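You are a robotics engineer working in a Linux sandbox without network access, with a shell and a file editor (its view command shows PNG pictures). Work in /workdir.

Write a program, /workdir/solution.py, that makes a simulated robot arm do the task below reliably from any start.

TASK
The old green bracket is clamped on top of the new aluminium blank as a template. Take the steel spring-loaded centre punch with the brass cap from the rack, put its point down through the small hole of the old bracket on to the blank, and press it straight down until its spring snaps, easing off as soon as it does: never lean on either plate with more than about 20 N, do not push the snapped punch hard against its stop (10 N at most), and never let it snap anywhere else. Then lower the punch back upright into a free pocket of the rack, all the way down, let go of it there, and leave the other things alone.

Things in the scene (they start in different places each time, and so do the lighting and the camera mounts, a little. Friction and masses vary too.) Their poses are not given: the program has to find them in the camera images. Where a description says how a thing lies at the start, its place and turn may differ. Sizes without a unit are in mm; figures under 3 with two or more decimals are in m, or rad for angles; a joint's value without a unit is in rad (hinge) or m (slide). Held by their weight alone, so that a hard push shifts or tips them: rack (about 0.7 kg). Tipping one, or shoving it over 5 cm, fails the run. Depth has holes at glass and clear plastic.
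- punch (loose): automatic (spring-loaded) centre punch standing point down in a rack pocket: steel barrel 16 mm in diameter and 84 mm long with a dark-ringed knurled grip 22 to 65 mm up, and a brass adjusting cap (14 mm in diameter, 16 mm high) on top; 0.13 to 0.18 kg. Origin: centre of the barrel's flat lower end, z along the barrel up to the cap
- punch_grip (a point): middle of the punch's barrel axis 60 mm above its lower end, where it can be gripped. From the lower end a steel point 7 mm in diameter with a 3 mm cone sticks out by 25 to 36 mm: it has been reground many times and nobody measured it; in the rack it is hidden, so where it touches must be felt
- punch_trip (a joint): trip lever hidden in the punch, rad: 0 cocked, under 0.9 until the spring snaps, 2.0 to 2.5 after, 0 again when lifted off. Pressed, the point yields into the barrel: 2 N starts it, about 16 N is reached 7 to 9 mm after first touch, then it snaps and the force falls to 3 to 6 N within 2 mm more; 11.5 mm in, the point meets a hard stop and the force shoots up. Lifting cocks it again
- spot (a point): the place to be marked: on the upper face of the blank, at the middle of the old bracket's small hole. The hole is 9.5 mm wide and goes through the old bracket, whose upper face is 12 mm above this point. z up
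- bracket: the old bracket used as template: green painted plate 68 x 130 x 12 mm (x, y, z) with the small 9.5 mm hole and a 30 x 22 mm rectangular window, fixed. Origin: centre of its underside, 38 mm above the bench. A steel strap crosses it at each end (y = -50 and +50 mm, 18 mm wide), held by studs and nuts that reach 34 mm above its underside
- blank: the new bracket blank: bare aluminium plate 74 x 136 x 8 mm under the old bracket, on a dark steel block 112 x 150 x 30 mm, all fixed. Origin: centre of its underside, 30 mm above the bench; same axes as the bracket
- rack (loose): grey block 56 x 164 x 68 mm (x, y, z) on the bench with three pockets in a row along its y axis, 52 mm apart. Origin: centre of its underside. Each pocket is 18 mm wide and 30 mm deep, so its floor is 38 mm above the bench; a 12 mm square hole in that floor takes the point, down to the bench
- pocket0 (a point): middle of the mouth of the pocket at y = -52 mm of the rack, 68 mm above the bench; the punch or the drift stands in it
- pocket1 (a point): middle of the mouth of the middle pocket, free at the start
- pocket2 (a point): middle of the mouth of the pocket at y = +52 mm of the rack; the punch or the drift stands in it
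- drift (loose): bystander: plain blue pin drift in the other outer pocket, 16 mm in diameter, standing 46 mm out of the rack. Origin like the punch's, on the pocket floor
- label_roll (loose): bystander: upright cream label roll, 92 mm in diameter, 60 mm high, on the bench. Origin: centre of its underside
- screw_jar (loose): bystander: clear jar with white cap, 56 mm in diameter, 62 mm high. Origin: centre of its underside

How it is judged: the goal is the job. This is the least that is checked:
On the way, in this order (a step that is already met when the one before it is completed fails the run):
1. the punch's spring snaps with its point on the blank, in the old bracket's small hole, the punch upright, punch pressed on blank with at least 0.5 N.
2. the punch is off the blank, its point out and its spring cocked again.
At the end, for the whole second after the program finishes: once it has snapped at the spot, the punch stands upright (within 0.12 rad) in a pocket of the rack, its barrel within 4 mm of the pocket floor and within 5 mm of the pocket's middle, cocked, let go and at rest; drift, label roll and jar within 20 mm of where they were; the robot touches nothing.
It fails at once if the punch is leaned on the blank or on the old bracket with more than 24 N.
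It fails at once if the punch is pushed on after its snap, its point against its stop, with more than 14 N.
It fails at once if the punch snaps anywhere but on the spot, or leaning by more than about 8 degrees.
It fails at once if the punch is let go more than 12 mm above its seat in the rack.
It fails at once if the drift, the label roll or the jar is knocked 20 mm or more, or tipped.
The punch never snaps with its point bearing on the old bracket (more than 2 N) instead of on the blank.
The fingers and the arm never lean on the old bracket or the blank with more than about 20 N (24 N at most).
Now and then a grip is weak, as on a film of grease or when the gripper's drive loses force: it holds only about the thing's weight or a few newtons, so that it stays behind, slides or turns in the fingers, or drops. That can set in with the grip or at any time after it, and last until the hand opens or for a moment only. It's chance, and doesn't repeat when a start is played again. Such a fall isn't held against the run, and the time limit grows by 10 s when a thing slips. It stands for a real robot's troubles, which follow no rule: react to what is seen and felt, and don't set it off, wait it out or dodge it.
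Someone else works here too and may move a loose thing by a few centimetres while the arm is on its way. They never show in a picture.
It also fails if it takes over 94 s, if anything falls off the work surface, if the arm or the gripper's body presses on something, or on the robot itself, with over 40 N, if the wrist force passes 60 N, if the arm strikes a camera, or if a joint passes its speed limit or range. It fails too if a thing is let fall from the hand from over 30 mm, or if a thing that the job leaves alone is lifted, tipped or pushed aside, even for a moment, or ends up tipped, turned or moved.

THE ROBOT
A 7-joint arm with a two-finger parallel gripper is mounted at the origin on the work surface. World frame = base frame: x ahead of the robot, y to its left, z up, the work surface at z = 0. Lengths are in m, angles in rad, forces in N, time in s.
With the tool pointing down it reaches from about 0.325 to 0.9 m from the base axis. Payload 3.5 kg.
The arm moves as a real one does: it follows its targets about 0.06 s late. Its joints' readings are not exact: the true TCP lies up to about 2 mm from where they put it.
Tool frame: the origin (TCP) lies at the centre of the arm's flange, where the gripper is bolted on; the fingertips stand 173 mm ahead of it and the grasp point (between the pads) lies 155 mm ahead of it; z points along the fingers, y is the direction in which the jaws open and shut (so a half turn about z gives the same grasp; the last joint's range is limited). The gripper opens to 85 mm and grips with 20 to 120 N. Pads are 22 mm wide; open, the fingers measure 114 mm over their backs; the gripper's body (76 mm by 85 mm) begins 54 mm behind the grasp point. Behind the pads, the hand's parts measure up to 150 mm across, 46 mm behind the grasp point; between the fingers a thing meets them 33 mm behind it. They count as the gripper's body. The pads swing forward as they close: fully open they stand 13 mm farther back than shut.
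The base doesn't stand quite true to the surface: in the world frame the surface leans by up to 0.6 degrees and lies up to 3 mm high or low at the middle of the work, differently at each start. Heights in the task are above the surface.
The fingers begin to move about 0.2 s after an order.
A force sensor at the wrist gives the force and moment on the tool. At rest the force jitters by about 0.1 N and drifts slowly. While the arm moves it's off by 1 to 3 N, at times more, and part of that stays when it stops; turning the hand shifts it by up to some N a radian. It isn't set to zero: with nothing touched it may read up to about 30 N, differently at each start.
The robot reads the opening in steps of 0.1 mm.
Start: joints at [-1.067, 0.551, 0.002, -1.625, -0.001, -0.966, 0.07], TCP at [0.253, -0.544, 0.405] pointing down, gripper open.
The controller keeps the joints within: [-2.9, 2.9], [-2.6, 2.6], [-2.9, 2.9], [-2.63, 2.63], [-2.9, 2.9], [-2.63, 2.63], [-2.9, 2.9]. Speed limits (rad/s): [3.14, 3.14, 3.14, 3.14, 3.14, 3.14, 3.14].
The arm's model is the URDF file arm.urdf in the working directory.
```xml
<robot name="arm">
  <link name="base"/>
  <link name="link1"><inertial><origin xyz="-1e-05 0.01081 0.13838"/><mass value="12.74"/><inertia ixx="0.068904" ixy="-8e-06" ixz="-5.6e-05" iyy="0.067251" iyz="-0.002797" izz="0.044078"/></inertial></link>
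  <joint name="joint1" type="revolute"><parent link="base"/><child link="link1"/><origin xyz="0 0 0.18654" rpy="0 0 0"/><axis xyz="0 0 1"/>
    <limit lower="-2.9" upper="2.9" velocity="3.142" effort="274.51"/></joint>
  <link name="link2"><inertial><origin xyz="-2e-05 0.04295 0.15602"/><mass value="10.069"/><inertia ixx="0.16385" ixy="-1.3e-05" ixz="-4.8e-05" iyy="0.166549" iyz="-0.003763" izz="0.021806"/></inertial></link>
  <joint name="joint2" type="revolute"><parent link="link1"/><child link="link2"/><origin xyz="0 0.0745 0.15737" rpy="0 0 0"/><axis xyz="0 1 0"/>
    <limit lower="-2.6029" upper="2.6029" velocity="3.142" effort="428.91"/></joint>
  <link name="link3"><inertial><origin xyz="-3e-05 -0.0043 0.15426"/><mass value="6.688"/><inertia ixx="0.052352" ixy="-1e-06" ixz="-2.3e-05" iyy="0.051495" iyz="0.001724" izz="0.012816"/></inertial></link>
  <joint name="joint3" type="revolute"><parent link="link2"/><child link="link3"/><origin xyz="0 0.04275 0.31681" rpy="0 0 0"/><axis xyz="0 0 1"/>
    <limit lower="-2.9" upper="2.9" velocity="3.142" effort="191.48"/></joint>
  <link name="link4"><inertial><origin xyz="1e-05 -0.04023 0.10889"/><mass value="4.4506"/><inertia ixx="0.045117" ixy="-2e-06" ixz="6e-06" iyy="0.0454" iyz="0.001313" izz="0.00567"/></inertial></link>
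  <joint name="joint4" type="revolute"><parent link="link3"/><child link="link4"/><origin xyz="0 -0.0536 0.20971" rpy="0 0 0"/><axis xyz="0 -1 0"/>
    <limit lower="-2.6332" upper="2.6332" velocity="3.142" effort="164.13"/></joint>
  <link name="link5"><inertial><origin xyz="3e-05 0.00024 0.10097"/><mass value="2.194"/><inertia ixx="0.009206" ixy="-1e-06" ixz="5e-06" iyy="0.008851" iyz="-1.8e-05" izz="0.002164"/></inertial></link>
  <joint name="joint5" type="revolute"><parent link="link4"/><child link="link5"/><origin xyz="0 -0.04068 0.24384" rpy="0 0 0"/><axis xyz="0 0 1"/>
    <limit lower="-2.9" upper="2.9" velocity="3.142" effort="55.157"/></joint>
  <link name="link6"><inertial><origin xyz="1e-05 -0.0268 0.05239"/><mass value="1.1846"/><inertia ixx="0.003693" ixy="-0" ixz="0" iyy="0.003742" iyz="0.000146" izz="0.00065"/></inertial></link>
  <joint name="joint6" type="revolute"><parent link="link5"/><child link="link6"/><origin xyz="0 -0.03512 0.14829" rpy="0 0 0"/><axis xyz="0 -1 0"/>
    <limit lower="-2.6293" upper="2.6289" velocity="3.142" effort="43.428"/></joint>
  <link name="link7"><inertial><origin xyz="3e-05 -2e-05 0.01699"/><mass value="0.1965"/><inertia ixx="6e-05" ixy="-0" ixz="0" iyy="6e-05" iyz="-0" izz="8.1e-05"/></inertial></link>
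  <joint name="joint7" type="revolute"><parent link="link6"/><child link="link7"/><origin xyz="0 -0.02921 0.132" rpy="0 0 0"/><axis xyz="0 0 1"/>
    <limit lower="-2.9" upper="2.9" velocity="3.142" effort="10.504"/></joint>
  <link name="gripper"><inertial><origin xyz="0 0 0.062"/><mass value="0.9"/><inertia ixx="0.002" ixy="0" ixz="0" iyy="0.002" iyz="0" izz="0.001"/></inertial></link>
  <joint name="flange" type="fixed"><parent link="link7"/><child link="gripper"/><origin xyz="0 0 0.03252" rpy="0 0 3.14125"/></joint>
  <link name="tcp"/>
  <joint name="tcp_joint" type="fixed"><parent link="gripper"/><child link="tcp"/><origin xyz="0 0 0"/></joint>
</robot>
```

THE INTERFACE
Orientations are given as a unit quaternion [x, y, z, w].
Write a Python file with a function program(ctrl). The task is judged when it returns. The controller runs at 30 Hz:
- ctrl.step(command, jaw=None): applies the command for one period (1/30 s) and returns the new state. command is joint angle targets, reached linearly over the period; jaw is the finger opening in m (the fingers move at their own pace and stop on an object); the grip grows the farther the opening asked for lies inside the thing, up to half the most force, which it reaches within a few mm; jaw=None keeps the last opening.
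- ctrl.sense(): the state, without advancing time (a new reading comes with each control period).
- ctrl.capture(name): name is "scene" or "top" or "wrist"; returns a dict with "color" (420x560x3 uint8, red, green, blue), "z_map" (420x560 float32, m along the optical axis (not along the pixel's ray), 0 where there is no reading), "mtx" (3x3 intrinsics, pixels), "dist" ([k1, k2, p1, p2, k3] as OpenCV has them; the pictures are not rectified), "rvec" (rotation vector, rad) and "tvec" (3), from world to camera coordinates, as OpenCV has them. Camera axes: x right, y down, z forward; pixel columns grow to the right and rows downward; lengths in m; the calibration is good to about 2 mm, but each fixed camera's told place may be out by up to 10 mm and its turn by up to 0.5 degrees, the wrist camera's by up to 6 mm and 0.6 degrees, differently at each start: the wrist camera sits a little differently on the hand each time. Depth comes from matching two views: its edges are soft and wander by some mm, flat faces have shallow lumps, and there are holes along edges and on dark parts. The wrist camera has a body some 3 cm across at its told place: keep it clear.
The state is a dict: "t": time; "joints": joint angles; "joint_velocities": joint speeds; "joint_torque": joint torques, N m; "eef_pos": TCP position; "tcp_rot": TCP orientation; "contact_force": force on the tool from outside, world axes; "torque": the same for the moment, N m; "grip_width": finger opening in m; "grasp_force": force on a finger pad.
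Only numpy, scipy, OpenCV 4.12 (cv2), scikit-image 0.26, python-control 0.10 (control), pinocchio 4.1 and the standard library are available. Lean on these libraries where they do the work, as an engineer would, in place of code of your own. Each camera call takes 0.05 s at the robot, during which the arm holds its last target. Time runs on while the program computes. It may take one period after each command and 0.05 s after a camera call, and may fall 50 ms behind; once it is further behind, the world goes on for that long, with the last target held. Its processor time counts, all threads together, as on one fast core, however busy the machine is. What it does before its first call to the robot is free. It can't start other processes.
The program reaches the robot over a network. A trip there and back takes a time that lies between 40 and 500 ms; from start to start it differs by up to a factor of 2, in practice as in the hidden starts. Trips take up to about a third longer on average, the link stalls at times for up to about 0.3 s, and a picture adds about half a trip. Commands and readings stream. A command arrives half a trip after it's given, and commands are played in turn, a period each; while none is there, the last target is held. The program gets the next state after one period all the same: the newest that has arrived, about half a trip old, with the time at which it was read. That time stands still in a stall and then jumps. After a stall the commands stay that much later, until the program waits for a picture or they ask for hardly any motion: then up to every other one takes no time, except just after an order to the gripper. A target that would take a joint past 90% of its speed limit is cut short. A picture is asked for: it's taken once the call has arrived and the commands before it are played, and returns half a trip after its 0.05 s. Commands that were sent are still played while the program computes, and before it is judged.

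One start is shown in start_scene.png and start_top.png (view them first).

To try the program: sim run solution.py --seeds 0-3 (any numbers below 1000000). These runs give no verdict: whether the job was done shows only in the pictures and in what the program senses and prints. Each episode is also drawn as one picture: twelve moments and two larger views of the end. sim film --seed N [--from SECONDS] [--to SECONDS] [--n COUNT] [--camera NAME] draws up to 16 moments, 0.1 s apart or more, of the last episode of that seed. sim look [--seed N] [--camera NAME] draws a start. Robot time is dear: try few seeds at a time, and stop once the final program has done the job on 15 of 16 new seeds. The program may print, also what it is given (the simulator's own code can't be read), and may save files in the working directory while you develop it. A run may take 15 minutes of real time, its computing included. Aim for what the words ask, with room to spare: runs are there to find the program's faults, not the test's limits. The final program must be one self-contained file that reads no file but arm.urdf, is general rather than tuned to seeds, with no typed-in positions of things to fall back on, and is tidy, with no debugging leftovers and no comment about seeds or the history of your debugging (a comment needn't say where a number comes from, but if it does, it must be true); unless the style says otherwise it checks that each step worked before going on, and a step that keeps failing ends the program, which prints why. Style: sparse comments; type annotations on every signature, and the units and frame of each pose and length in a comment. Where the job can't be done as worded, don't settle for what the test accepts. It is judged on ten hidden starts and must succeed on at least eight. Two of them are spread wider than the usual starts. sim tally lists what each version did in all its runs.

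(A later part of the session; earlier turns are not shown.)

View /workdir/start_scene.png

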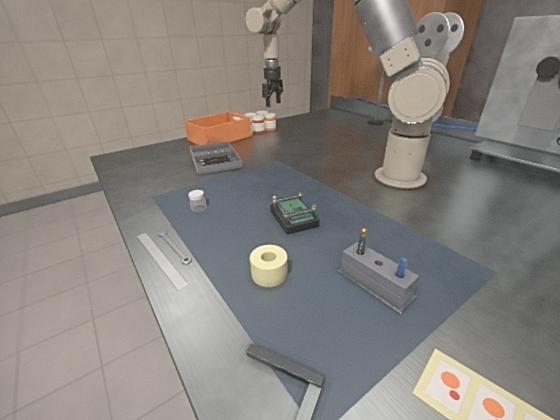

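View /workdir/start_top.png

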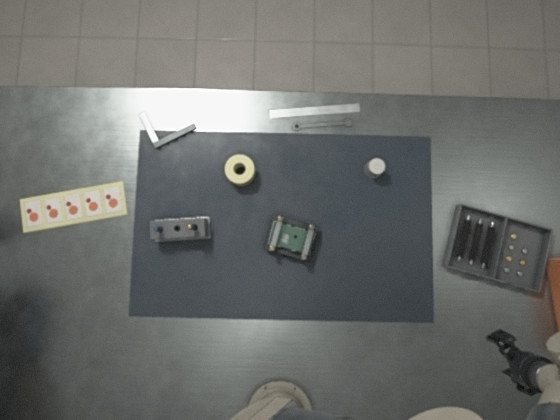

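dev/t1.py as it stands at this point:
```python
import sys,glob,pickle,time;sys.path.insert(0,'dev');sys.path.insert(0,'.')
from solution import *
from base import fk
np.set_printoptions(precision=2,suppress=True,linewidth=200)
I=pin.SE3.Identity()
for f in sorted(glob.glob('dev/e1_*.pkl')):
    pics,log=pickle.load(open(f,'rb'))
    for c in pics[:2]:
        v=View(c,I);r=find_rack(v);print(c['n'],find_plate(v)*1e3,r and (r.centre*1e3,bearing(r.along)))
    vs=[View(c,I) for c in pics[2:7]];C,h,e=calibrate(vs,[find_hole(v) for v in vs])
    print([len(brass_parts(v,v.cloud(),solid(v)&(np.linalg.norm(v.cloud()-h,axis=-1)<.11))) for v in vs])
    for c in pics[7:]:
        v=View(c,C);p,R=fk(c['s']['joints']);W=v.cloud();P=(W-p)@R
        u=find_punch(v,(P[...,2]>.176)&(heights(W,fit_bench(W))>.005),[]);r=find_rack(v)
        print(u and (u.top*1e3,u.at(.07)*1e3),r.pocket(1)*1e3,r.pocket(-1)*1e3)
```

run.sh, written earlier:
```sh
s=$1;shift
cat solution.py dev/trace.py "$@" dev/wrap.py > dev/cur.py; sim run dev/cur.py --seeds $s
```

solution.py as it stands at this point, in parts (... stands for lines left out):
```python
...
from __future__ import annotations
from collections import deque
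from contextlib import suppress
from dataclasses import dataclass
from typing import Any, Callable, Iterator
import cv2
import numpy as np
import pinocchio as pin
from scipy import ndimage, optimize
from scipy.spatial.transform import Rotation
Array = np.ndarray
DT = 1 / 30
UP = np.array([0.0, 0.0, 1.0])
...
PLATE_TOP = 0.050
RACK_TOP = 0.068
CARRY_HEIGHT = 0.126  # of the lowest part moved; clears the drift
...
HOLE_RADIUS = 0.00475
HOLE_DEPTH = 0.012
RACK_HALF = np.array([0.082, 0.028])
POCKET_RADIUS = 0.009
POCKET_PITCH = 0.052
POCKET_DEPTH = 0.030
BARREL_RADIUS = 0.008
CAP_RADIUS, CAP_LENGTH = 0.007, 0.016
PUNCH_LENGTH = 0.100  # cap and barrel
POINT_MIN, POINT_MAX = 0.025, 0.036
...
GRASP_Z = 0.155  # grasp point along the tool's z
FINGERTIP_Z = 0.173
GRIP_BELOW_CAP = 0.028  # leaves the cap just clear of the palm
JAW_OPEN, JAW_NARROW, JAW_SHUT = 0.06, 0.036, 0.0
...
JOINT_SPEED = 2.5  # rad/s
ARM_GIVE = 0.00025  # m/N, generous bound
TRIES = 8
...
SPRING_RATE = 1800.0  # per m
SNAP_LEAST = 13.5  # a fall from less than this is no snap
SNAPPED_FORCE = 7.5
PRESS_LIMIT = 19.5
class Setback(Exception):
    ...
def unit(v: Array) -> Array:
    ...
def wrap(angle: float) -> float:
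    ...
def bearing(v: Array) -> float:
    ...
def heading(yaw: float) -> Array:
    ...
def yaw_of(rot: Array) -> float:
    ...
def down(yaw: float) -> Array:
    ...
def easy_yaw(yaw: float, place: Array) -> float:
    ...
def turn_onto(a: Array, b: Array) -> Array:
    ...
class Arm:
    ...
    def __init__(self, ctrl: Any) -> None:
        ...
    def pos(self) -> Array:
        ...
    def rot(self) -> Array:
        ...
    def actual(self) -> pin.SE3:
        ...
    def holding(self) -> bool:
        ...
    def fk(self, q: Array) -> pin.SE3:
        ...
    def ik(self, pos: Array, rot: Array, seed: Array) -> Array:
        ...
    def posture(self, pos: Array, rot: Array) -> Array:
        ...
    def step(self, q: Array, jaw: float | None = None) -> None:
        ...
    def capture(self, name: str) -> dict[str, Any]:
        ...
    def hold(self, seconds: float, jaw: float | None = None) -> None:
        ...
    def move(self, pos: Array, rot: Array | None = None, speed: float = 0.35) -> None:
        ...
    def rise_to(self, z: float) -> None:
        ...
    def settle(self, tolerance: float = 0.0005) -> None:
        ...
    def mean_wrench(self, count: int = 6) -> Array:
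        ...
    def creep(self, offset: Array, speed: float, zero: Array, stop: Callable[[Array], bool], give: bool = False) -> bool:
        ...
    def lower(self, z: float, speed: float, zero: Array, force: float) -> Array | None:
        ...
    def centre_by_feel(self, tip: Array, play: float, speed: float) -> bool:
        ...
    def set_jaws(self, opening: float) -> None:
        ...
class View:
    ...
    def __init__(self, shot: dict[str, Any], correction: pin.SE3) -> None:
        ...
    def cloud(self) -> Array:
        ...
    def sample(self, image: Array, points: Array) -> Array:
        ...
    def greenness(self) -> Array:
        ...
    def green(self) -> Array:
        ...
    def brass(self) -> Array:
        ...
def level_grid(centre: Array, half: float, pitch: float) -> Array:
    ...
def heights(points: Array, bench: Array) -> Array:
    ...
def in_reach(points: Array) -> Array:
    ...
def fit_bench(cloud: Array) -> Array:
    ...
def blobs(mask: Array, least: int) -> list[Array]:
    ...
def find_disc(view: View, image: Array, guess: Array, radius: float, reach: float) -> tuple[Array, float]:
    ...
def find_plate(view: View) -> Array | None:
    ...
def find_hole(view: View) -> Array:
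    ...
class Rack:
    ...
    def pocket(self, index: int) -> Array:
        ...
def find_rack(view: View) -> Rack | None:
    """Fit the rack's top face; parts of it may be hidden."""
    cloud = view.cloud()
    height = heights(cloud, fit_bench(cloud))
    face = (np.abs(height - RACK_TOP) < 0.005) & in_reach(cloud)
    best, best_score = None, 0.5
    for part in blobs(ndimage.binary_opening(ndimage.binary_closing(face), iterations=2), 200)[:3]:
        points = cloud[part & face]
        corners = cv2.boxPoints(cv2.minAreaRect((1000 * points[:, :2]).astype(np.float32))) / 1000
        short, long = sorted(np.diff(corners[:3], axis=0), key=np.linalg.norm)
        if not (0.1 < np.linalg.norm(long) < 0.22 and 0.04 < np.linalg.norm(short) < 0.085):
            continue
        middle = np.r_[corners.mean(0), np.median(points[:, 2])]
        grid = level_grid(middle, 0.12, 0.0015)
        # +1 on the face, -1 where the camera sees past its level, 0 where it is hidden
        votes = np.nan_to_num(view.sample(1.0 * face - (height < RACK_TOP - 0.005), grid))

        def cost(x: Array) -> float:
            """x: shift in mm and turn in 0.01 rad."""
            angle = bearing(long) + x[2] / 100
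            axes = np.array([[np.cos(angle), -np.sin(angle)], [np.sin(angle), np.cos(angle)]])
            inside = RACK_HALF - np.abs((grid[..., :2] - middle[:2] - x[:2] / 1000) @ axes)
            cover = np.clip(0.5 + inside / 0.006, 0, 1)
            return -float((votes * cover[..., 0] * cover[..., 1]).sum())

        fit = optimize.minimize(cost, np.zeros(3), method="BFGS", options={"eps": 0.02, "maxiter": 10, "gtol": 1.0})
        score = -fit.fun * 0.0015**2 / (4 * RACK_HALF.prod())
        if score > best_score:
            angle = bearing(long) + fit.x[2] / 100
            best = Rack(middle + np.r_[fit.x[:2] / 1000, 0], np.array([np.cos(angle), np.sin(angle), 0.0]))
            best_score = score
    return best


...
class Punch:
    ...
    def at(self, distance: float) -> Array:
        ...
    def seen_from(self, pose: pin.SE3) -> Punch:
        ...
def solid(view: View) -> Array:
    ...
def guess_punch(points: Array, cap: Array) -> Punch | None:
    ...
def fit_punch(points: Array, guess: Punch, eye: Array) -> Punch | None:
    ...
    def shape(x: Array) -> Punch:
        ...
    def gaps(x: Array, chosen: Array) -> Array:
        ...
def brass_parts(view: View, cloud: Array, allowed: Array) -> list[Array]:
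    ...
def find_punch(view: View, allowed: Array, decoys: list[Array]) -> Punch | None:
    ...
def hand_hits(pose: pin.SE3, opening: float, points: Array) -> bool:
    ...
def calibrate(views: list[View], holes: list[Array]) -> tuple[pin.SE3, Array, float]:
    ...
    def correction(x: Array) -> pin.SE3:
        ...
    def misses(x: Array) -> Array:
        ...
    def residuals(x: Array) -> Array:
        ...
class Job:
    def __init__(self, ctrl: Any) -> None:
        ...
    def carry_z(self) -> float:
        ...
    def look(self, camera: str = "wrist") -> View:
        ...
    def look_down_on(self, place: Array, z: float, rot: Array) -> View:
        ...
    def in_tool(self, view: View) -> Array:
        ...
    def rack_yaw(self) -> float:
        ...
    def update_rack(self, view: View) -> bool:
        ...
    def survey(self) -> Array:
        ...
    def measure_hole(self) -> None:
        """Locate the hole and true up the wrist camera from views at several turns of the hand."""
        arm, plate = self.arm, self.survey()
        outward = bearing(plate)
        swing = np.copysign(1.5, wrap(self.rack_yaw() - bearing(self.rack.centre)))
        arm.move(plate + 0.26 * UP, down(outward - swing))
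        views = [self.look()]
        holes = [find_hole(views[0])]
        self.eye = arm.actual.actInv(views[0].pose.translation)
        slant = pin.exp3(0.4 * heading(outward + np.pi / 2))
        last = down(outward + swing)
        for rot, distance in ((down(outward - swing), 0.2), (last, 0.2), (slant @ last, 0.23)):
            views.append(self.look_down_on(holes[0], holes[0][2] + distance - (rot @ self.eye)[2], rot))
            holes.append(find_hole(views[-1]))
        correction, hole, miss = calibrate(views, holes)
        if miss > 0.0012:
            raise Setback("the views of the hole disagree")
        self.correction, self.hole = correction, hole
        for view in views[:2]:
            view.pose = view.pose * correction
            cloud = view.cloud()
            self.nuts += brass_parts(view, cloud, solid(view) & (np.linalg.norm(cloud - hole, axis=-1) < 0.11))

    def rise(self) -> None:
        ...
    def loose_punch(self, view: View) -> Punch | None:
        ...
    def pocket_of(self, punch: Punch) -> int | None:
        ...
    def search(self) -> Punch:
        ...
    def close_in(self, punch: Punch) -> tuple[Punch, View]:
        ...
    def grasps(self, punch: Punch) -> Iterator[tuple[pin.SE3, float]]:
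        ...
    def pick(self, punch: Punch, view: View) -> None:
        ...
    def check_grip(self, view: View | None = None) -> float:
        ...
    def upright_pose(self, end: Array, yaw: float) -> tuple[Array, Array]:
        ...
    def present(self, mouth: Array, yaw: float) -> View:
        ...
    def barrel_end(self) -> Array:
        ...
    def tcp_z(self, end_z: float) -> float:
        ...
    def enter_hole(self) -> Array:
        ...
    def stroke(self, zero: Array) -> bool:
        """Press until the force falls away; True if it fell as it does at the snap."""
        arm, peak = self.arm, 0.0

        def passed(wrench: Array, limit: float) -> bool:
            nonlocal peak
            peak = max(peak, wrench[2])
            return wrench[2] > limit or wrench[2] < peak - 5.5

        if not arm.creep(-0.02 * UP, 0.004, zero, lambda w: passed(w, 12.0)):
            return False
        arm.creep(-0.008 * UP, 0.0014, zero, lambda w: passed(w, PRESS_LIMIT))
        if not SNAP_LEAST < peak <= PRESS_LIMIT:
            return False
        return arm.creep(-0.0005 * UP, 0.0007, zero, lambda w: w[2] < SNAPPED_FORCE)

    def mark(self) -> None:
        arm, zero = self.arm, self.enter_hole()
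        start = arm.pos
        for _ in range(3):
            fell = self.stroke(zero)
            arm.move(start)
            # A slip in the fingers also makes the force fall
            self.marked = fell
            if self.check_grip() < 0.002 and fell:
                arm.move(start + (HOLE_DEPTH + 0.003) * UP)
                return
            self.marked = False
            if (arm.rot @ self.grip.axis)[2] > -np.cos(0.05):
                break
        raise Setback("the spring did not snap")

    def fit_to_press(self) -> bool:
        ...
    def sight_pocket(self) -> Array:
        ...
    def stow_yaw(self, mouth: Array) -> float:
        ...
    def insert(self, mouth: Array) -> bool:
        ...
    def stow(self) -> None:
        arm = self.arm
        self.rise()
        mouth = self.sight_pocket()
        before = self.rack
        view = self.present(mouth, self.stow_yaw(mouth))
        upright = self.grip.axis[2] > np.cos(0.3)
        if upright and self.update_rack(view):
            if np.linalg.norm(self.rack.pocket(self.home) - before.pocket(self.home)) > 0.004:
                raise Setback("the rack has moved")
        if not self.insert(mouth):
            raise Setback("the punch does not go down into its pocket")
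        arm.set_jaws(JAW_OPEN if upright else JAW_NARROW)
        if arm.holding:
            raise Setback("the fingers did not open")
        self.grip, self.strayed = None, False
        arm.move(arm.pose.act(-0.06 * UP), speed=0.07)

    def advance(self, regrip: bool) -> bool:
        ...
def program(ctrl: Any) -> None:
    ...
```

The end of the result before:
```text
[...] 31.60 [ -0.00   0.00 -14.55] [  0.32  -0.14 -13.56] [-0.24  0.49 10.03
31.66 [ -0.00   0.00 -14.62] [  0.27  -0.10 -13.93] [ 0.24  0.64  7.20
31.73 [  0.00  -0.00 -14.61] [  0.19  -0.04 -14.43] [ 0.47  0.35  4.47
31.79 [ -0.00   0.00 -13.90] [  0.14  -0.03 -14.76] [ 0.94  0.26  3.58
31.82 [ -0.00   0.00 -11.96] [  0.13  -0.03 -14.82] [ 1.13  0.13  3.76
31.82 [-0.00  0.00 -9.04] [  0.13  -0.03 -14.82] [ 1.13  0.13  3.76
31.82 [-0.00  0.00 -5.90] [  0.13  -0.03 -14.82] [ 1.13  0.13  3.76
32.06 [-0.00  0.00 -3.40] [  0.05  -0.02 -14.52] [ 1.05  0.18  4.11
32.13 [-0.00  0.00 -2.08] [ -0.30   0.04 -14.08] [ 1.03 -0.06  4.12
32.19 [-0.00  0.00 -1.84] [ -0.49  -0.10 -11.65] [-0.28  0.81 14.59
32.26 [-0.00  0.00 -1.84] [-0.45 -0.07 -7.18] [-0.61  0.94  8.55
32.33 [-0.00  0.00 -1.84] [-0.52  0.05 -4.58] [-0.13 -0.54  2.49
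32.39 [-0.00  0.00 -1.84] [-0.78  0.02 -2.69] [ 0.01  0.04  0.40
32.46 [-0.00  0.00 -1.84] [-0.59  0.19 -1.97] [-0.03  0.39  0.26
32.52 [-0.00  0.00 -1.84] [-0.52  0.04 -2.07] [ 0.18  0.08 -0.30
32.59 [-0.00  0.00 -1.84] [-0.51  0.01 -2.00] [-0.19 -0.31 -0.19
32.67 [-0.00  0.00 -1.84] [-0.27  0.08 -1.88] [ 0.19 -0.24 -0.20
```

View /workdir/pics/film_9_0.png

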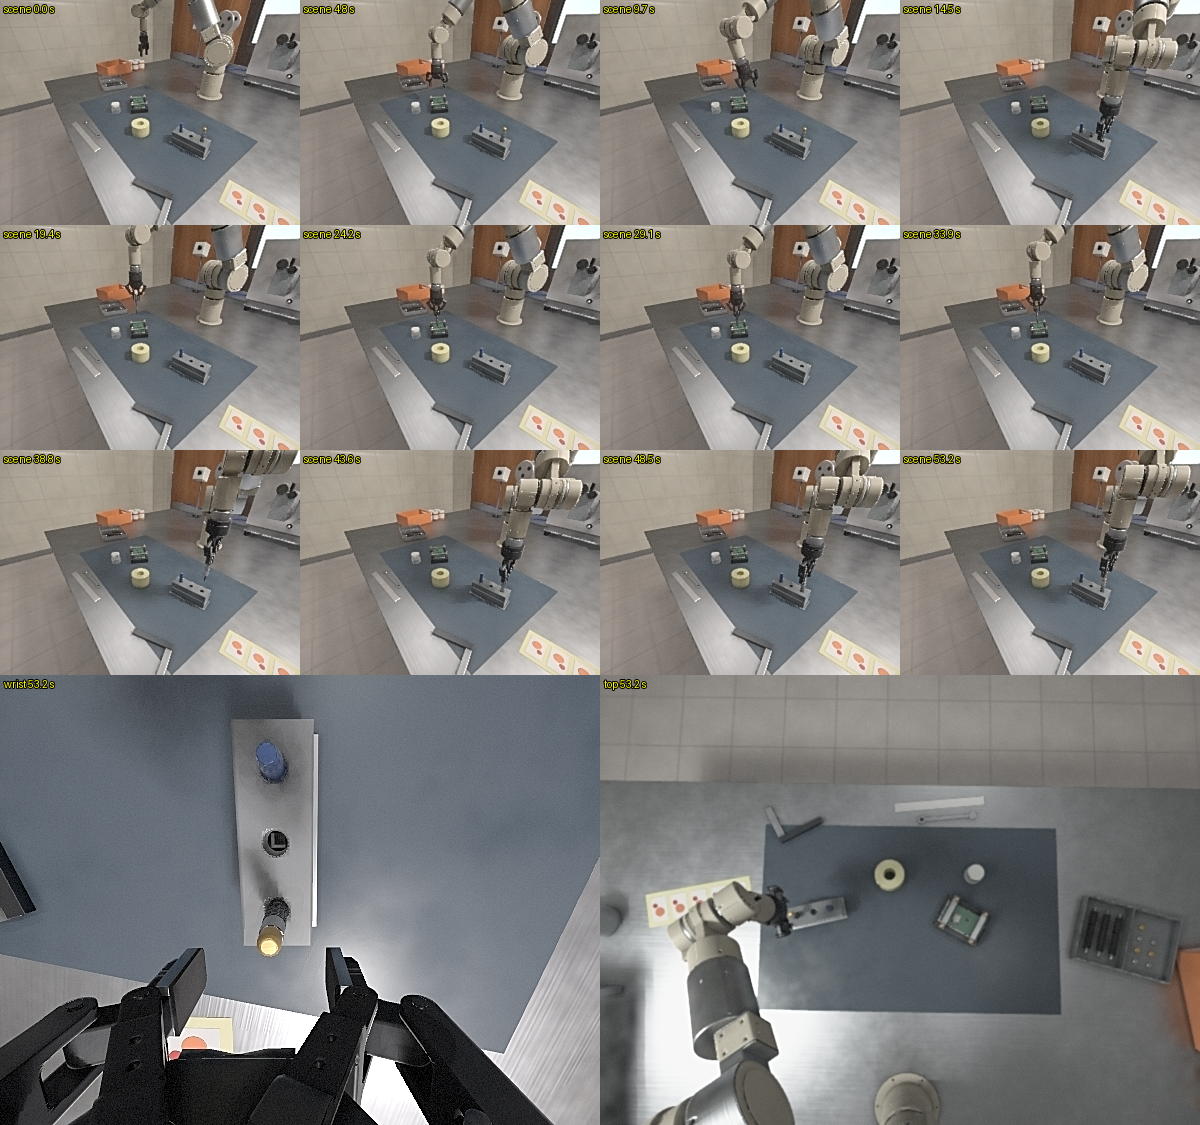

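```bash
cd /workdir; python - <<'E'
s=open('solution.py').read()
s=s.replace("peak - 5.5","peak - 2.5").replace("arm.creep(-0.0005 * UP, 0.0007,","arm.creep(-0.001 * UP, 0.0006,")
s=s.replace("            arm.move(start)\n","            arm.move(start, speed=0.015)\n")
s=s.replace("    face = (np.abs(height - RACK_TOP) < 0.005) & in_reach(cloud)","    band = 0.004 + 0.005 * view.local[..., 2]\n    face = (np.abs(height - RACK_TOP) < band) & in_reach(cloud)").replace("(height < RACK_TOP - 0.005)","(height < RACK_TOP - band)")
s=s.replace("for view in views[:2]:","for view in views[:3]:")
open('solution.py','w').write(s)
E
OMP_NUM_THREADS=1 python dev/t1.py | grep -E '^(top|scene)'; sh dev/run.sh 2-7 > dev/o.txt; grep -vE 'check_grip 0\.|pick None|stow None|search' dev/o.txt
```

```text
top [ 406.49 -285.27   50.96] (array([440.98, 157.71,  73.4 ]), 1.1248032288330982)
scene [ 392.27 -280.75   40.38] (array([434.76, 163.64,  63.09]), 1.121942496282349)
top [ 570.18 -173.43   55.61] (array([590.9 , 292.51,  76.2 ]), -1.3497332237774688)
scene [ 560.52 -177.32   54.69] (array([590.58, 294.01,  78.48]), -1.3322999392738115)
top [636.45 -98.86  37.31] (array([607.84, 205.99,  58.28]), 1.487119789753795)
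scene [ 651.29 -108.69   43.02] (array([623.95, 197.98,  61.55]), 1.4724846684660524)
seed 2: ran (51.23 s, 1.21 s of it while the program computed)
  peaks (forces smoothed over 0.04 s; joint_speed as a share of its limit): {'wrist_N': 14.83, 'joint_speed': 0.75}
  printed:
    cal [-1.6  -2.87 -1.12] [-1.49 -2.8  -6.11] [ 401.98 -287.26   46.09] 0.57
      8.2 measure_hole None 0.18
     12.8 close_in Punch([456.49 202.11 137.18] tip [456.23 202.04   7.18]) view 
     12.8 pocket_of 1 [456.29 202.47  67.03]
     23.6 lower [-0.37  0.63  5.36] 
     24.5 enter_hole [ -1.59  -5.88 -23.24] [-0.19 -0.38 21.91]
     29.9 stroke True [-0.05 -0.07 12.57]
     35.2 sight_pocket [456.49 203.07  67.13] [455.95 201.27  67.13]
     45.1 lower [-2.27  0.31 12.45] 
     45.7 insert True [  0.05  -0.08 -29.7 ]
     49.8 close_in Punch([456.45 202.79 137.18] tip [456.6  202.49   7.18]) view 
     49.8 pocket_of 1 [456.4  202.72  67.04]
    Done: the blank is marked and the punch stands in the rack.
    dev/r_94658.pkl
seed 3: ran (55.11 s, 1.09 s of it while the program computed)
  peaks (forces smoothed over 0.04 s; joint_speed as a share of its limit): {'wrist_N': 14.98, 'joint_speed': 0.74}
  printed:
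    cal [-1.79  0.84  3.45] [1.7  4.9  1.06] [ 533.84 -252.96   43.89] 0.14
      7.8 measure_hole None 0.18
     12.1 close_in Punch([544.19 211.02 133.39] tip [545.47 209.97   3.41]) view 
     12.1 pocket_of 1 [544.66 210.73  62.93]
     16.4 check_grip 1.12 Punch([  0.15   0.2  126.79] tip [ -1.16  -0.43 256.78])
     22.5 lower [-0.66  0.84  5.34] 
     29.1 centre_by_feel True [ 0.23 -0.38  0.  ]
     29.1 enter_hole [ 7.36 -1.08 -1.1 ] [ 0.32 -0.83 22.04]
     34.3 stroke True [-0.11 -0.   12.63]
     39.5 sight_pocket [545.59 211.22  62.84] [544.15 208.88  62.84]
     49.0 lower [-1.64  0.63  8.88] 
     49.5 insert True [ -0.26  -0.35 -28.98]
     53.6 close_in Punch([544.52 211.26 133.36] tip [545.79 209.59   3.38]) view 
     53.6 pocket_of 1 [544.74 210.78  62.94]
    Done: the blank is marked and the punch stands in the rack.
    dev/r_39803.pkl
seed 4: ran (54.73 s, 1.06 s of it while the program computed)
  peaks (forces smoothed over 0.04 s; joint_speed as a share of its limit): {'wrist_N': 14.81, 'joint_speed': 0.74}
  printed:
    cal [-0.92  3.53 -3.31] [1.84 0.25 5.38] [ 498.07 -178.8    52.77] 0.45
      8.5 measure_hole None 0.19
     11.9 close_in Punch([446.87 141.17 140.41] tip [446.19 141.49  10.41]) view 
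     11.9 pocket_of -1 [446.42 140.72  70.09]
     22.3 lower [-0.2   0.49  5.91] 
     28.6 centre_by_feel True [ 0.45 -0.88 -0.01]
     28.6 enter_hole [-15.27  -1.27  -6.66] [-0.03  0.9  24.91]
     33.6 stroke True [-0.05 -0.1  12.47]
     38.8 sight_pocket [445.61 140.8   69.91] [446.69 142.78  69.91]
     48.5 lower [-1.68  0.79 12.27] 
     49.0 insert True [  0.21   0.26 -29.17]
     53.3 close_in Punch([446.72 140.69 140.49] tip [446.08 141.27  10.49]) view 
     53.3 pocket_of -1 [446.04 140.86  70.1 ]
    Done: the blank is marked and the punch stands in the rack.
    dev/r_26241.pkl
seed 5: ran (51.63 s, 1.56 s of it while the program computed)
  peaks (forces smoothed over 0.04 s; joint_speed as a share of its limit): {'wrist_N': 14.85, 'joint_speed': 0.75}
  printed:
    cal [-2.74  5.54 -0.03] [-1.32  0.93 -4.74] [ 553.72 -154.05   46.04] 0.28
      8.3 measure_hole None 0.18
     12.7 close_in Punch([498.15 216.65 137.03] tip [498.   215.81   7.03]) view 
     12.7 pocket_of 1 [498.03 216.79  66.75]
     17.0 check_grip 1.02 Punch([  0.25  -0.   127.19] tip [ -1.08  -0.41 257.18])
     23.5 lower [-0.62  0.57  5.99] 
     24.7 enter_hole [  5.22 -18.28  -4.83] [ 0.21  0.12 19.8 ]
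     29.9 stroke True [-0.15 -0.   12.58]
     35.6 sight_pocket [497.74 217.54  66.88] [497.56 215.56  66.88]
     45.4 lower [-1.48  0.14  9.22] 
     45.9 insert True [ -0.3   -0.21 -29.69]
     50.1 close_in Punch([497.96 217.17 137.05] tip [496.55 216.74   7.06]) view 
     50.1 pocket_of 1 [498.2  216.88  66.76]
    Done: the blank is marked and the punch stands in the rack.
    dev/r_76153.pkl
seed 6: ran (52.2 s, 1.24 s of it while the program computed)
  peaks (forces smoothed over 0.04 s; joint_speed as a share of its limit): {'wrist_N': 14.85, 'joint_speed': 0.75}
  printed:
    cal [-3.06 -0.04  4.86] [2.   2.87 3.27] [ 513.1  -187.6    51.79] 0.21
      8.1 measure_hole None 0.18
     12.2 close_in Punch([562.86 287.9  139.81] tip [561.55 287.06   9.82]) view 
     12.2 pocket_of 1 [562.52 287.91  69.95]
     24.0 lower [-0.37  0.72  5.34] 
     25.1 enter_hole [-7.1  18.1   1.08] [-0.24 -0.03 16.5 ]
     30.2 stroke True [-0.03  0.02 12.32]
     35.5 sight_pocket [561.52 287.81  69.92] [561.88 286.37  69.92]
     45.8 lower [-1.57  0.14  9.11] 
     46.3 insert True [ -0.15  -0.43 -29.83]
     50.8 close_in Punch([562.91 287.94 139.8 ] tip [560.72 287.29   9.82]) view 
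     50.8 pocket_of 1 [561.98 287.8   69.95]
    Done: the blank is marked and the punch stands in the rack.
    dev/r_72392.pkl
seed 7: ran (53.94 s, 1.12 s of it while the program computed)
  peaks (forces smoothed over 0.04 s; joint_speed as a share of its limit): {'wrist_N': 14.8, 'joint_speed': 0.75}
  printed:
    cal [1.22 1.19 1.82] [ 4.94 -3.37  3.56] [ 537.54 -127.12   48.47] 0.28
      8.3 measure_hole None 0.18
     11.8 close_in Punch([517.59 193.24 138.89] tip [518.51 193.93   8.89]) view 
     11.8 pocket_of 1 [517.89 193.53  69.05]
     21.9 lower [-0.57  0.53  5.71] 
     28.0 centre_by_feel True [-0.16 -0.83 -0.  ]
     28.0 enter_hole [  2.47 -14.51  -0.23] [-0.97  0.27 23.53]
     33.3 stroke True [ 0.1  -0.06 12.7 ]
     37.9 sight_pocket [518.94 193.61  68.66] [517.32 194.51  68.66]
     47.7 lower [-2.39 -0.05  9.16] 
     48.3 insert True [ -0.23   0.51 -29.5 ]
     52.5 close_in Punch([518.8  193.26 138.82] tip [518.64 194.13   8.82]) view 
     52.5 pocket_of 1 [517.84 193.76  69.05]
    Done: the blank is marked and the punch stands in the rack.
    dev/r_99457.pkl
seed 2 drawn, picture: /workdir/pics/film_15_2.png
seed 3 drawn, picture: /workdir/pics/film_15_3.png
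seed 4 drawn, picture: /workdir/pics/film_15_4.png
seed 5 drawn, picture: /workdir/pics/film_15_5.png
seed 6 drawn, picture: /workdir/pics/film_15_6.png
seed 7 drawn, picture: /workdir/pics/film_15_7.png
6 run
```

```bash
cd /workdir; grep -B1 centre_by dev/o.txt; python - <<'E'
s=open('solution.py').read()
s=s.replace("""            if grip:
                shift""","""            if grip:
                grip = Punch(grip.top * [1, 0, 1], unit(grip.axis * [1, 0, 1]))  # the pads centre it
                shift""")
s=s.replace("before.pocket(self.home)) > 0.004","before.pocket(self.home)) > 0.005")
open('solution.py','w').write(s)
E
cat > dev/inj.py <<'E'

_st=Arm.step;_I={'t':None,'jaw':0.0,'used':False}
def _step(self,q,jaw=None):
    t=self.state['t']
    if jaw is not None:
        _I['jaw']=jaw
        if jaw>0.02 and _I['t'] and t>_I['t']: _I['t']=None
    if _I['t'] and t>_I['t']:
        if t<_I['t']+DUR: jaw=OPEN
        else: jaw=_I['jaw'];_I['t']=None
    _st(self,q,jaw)
Arm.step=_step
_f=getattr(Job,WHEN)
def _g(self,*a):
    if not _I['used']: _I['used']=True;_I['t']=self.arm.state['t']+DELAY;print('INJECT',_I['t'])
    return _f(self,*a)
setattr(Job,WHEN,_g)
E
echo "WHEN,DELAY,DUR,OPEN='enter_hole',0.55,0.5,0.024" > dev/iA.py
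sh dev/run.sh 8-10 dev/iA.py dev/inj.py > dev/o.txt; grep -vE 'check_grip 0\.' dev/o.txt
```

```text
     23.4 check_grip 0.07 Punch([  0.15   0.26 126.97] tip [ -0.88  -0.57 256.96])
     29.1 centre_by_feel True [ 0.23 -0.38  0.  ]
--
     23.2 check_grip 0.26 Punch([ -0.01   0.14 126.97] tip [ -0.26  -0.87 256.97])
     28.6 centre_by_feel True [ 0.45 -0.88 -0.01]
--
     22.7 check_grip 0.19 Punch([ -0.42  -0.12 127.08] tip [  0.7   -0.85 257.07])
     28.0 centre_by_feel True [-0.16 -0.83 -0.  ]
seed 8: stopped at 94.01 s: out of time (94.01 s, 1.16 s of it while the program computed)
  peaks (forces smoothed over 0.04 s; joint_speed as a share of its limit): {'wrist_N': 10.57, 'joint_speed': 0.74}
  printed:
    Traceback (most recent call last):
      File "/workdir/dev/cur.py", line 1017, in program
        try:_program(p)
            ~~~~~~~~^^^
      File "/workdir/dev/cur.py", line 955, in program
        if job.advance(regrip=trouble is not None):
           ~~~~~~~~~~~^^^^^^^^^^^^^^^^^^^^^^^^^^^^
      File "/workdir/dev/cur.py", line 937, in advance
        punch, view = self.close_in(self.search())
                                    ~~~~~~~~~~~^^
      File "/workdir/dev/cur.py", line 976, in g
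        r=f(self,*a,**k)
      File "/workdir/dev/cur.py", line 684, in search
        arm.move(np.r_[place[:2], self.carry_z + 0.3], down(easy_yaw(yaw_of(arm.rot), place)))
        ~~~~~~~~^^^^^^^^^^^^^^^^^^^^^^^^^^^^^^^^^^^^^^^^^^^^^^^^^^^^^^^^^^^^^^^^^^^^^^^^^^^^^^
      File "/workdir/dev/cur.py", line 185, in move
        self.step(self.ik(p0 + s * (pos - p0), self.fk(blend).rotation, blend))
        ~~~~~~~~~^^^^^^^^^^^^^^^^^^^^^^^^^^^^^^^^^^^^^^^^^^^^^^^^^^^^^^^^^^^^^^
      File "/workdir/dev/cur.py", line 997, in _step
        _st(self,q,jaw)
        ~~~^^^^^^^^^^^^
      File "/workdir/dev/cur.py", line 154, in step
        before, self.state = self.state["t"], self.ctrl.step(target, jaw)
                                              ~~~~~~~~~~~~~~^^^^^^^^^^^^^
      File "/workdir/dev/cur.py", line 1013, in step
        r=ctrl.step(q,jaw);s.log.append((np.array(q),jaw,r));return r
    Over: ended
    
    During handling of the above exception, another exception occurred:
    
    Traceback (most recent call last):
      File "/workdir/dev/cur.py", line 1021, in program
        pickle.dump((p.pics,p.log),open(name,'wb'))
        ~~~~~~~~~~~^^^^^^^^^^^^^^^^^^^^^^^^^^^^^^^^
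    OSError: [Errno 27] File too large
    cal [ 1.3  -0.64  1.6 ] [ 0.35 -3.78 -4.63] [498.59 -83.61  48.33] 0.26
      8.2 measure_hole None 0.18
     11.0 search Punch([552.26 265.08 135.55] tip [550.82 262.9    5.58]) 
     12.2 close_in Punch([552.19 264.59 135.73] tip [551.   263.75   5.74]) view 
     12.2 pocket_of 1 [551.49 264.35  65.59]
     16.4 pick None 
    INJECT 16.9583
    At 18.9 s: the punch has slipped out of the fingers.
     24.2 search Punch([ 245.23 -136.6     6.98] tip [352.61 -63.33   6.43]) 
     27.1 close_in Punch([ 245.58 -136.29    7.58] tip [353.15 -63.31   6.32]) view 
    At 27.1 s: there is no room for the fingers around the punch.
    At 42.1 s: the punch is nowhere to be seen.
    At 56.2 s: the punch is nowhere to be seen.
    At 69.8 s: the punch is nowhere to be seen.
    At 83.4 s: the punch is nowhere to be seen.
    dev/r_81211.pkl
seed 9: ran (78.64 s, 2.23 s of it while the program computed)
  peaks (forces smoothed over 0.04 s; joint_speed as a share of its limit): {'wrist_N': 7.84, 'joint_speed': 0.75}
  printed:
    cal [-3.07 -0.32  2.92] [-7.19 -1.09 -1.85] [ 466.28 -244.51   49.6 ] 0.25
      8.0 measure_hole None 0.18
     11.1 search Punch([421.39 267.17 135.81] tip [421.13 264.01   5.85]) 
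     12.3 close_in Punch([421.61 267.06 135.97] tip [420.5  264.11   6.01]) view 
     12.3 pocket_of -1 [421.05 266.08  65.94]
     16.5 check_grip 1.13 Punch([  0.06   0.   127.03] tip [ -1.42   0.   257.02])
     16.5 pick None 
    INJECT 17.0917
    At 18.8 s: the punch has slipped out of the fingers.
     29.1 search Punch([ 297.   -102.07    8.51] tip [342.13  19.84   6.96]) 
     32.1 close_in Punch([ 298.02 -103.68    8.37] tip [341.05  18.98   7.18]) view 
    At 32.1 s: there is no room for the fingers around the punch.
     38.7 search Punch([ 297.63 -102.93    8.  ] tip [340.64  19.74   6.68]) 
     40.9 close_in Punch([ 297.93 -103.97    8.4 ] tip [340.82  18.75   7.22]) view 
    At 40.9 s: there is no room for the fingers around the punch.
     47.4 search Punch([ 297.54 -103.45    7.92] tip [340.73  19.16   6.78]) 
     49.6 close_in Punch([ 298.59 -102.28    8.51] tip [341.56  20.41   7.05]) view 
    At 49.6 s: there is no room for the fingers around the punch.
     56.0 search Punch([ 297.06 -103.63    7.73] tip [340.57  18.87   6.98]) 
     58.1 close_in Punch([ 297.99 -103.96    8.35] tip [341.17  18.66   7.2 ]) view 
    At 58.1 s: there is no room for the fingers around the punch.
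     61.0 search Punch([ 298.74 -109.44    8.48] tip [340.13  13.78   7.12]) 
     63.7 close_in Punch([ 298.35 -102.88    8.53] tip [341.48  19.76   7.07]) view 
    At 63.7 s: there is no room for the fingers around the punch.
     70.0 search Punch([ 297.2  -103.49    7.91] tip [340.7   19.01   6.92]) 
     72.2 close_in Punch([ 297.89 -104.71    8.39] tip [340.65  18.06   7.34]) view 
    At 72.2 s: there is no room for the fingers around the punch.
     75.0 search Punch([ 299.34 -105.69    8.66] tip [342.32  16.99   7.13]) 
     77.0 close_in Punch([ 298.41 -103.67    8.45] tip [340.88  19.19   7.23]) view 
    At 77.0 s: there is no room for the fingers around the punch.
    Giving up: there is no room for the fingers around the punch.
    dev/r_82253.pkl
seed 10: ran (83.75 s, 2.24 s of it while the program computed)
  peaks (forces smoothed over 0.04 s; joint_speed as a share of its limit): {'wrist_N': 10.59, 'joint_speed': 0.75}
  printed:
    cal [ 2.33 -1.87 -2.36] [-1.24  4.17  2.72] [ 609.82 -312.24   47.79] 0.31
      8.6 measure_hole None 0.18
     11.8 search Punch([581.29  23.4  137.37] tip [578.09  23.96   7.41]) 
     13.0 close_in Punch([581.48  23.5  137.53] tip [578.9   24.26   7.55]) view 
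     13.0 pocket_of 1 [580.47  23.99  67.58]
     17.2 pick None 
    INJECT 17.725
    At 19.6 s: the punch has slipped out of the fingers.
     21.5 search Punch([ 290.5  -174.4     8.97] tip [381.72 -81.78   8.34]) 
     24.4 close_in Punch([ 292.56 -171.8     9.06] tip [384.79 -80.19   8.16]) view 
    At 24.4 s: there is no room for the fingers around the punch.
     32.0 search Punch([ 291.47 -172.34    8.77] tip [383.83 -80.86   8.07]) 
     34.3 close_in Punch([ 293.02 -171.8     8.96] tip [384.71 -79.65   8.25]) view 
    At 34.3 s: there is no room for the fingers around the punch.
     41.0 search Punch([ 292.32 -172.64    8.76] tip [383.38 -79.86   8.02]) 
     43.3 close_in Punch([ 293.25 -171.34    9.04] tip [385.11 -79.36   8.08]) view 
    At 43.3 s: there is no room for the fingers around the punch.
     50.6 search Punch([ 291.55 -172.53    8.67] tip [383.65 -80.79   8.3 ]) 
     53.2 close_in Punch([ 293.17 -171.52    8.92] tip [385.   -79.49   8.38]) view 
    At 53.2 s: there is no room for the fingers around the punch.
     60.6 search Punch([ 291.28 -172.54    8.58] tip [382.61 -80.03   8.48]) 
     62.9 close_in Punch([ 293.58 -171.41    9.07] tip [385.28 -79.27   7.99]) view 
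    At 62.9 s: there is no room for the fingers around the punch.
     69.9 search Punch([ 291.45 -172.13    8.61] tip [383.9  -80.74   8.41]) 
     72.2 close_in Punch([ 293.47 -171.31    9.03] tip [385.48 -79.48   8.3 ]) view 
    At 72.2 s: there is no room for the fingers around the punch.
     79.1 search Punch([ 290.1 -174.5    8.9] tip [381.58 -82.14   8.11]) 
     82.1 close_in Punch([ 292.97 -171.62    9.02] tip [384.74 -79.54   8.22]) view 
    At 82.1 s: there is no room for the fingers around the punch.
    Giving up: there is no room for the fingers around the punch.
    dev/r_14492.pkl
seed 8 drawn, picture: /workdir/pics/film_18_8.png
seed 9 drawn, picture: /workdir/pics/film_18_9.png
seed 10 drawn, picture: /workdir/pics/film_18_10.png
3 run
```

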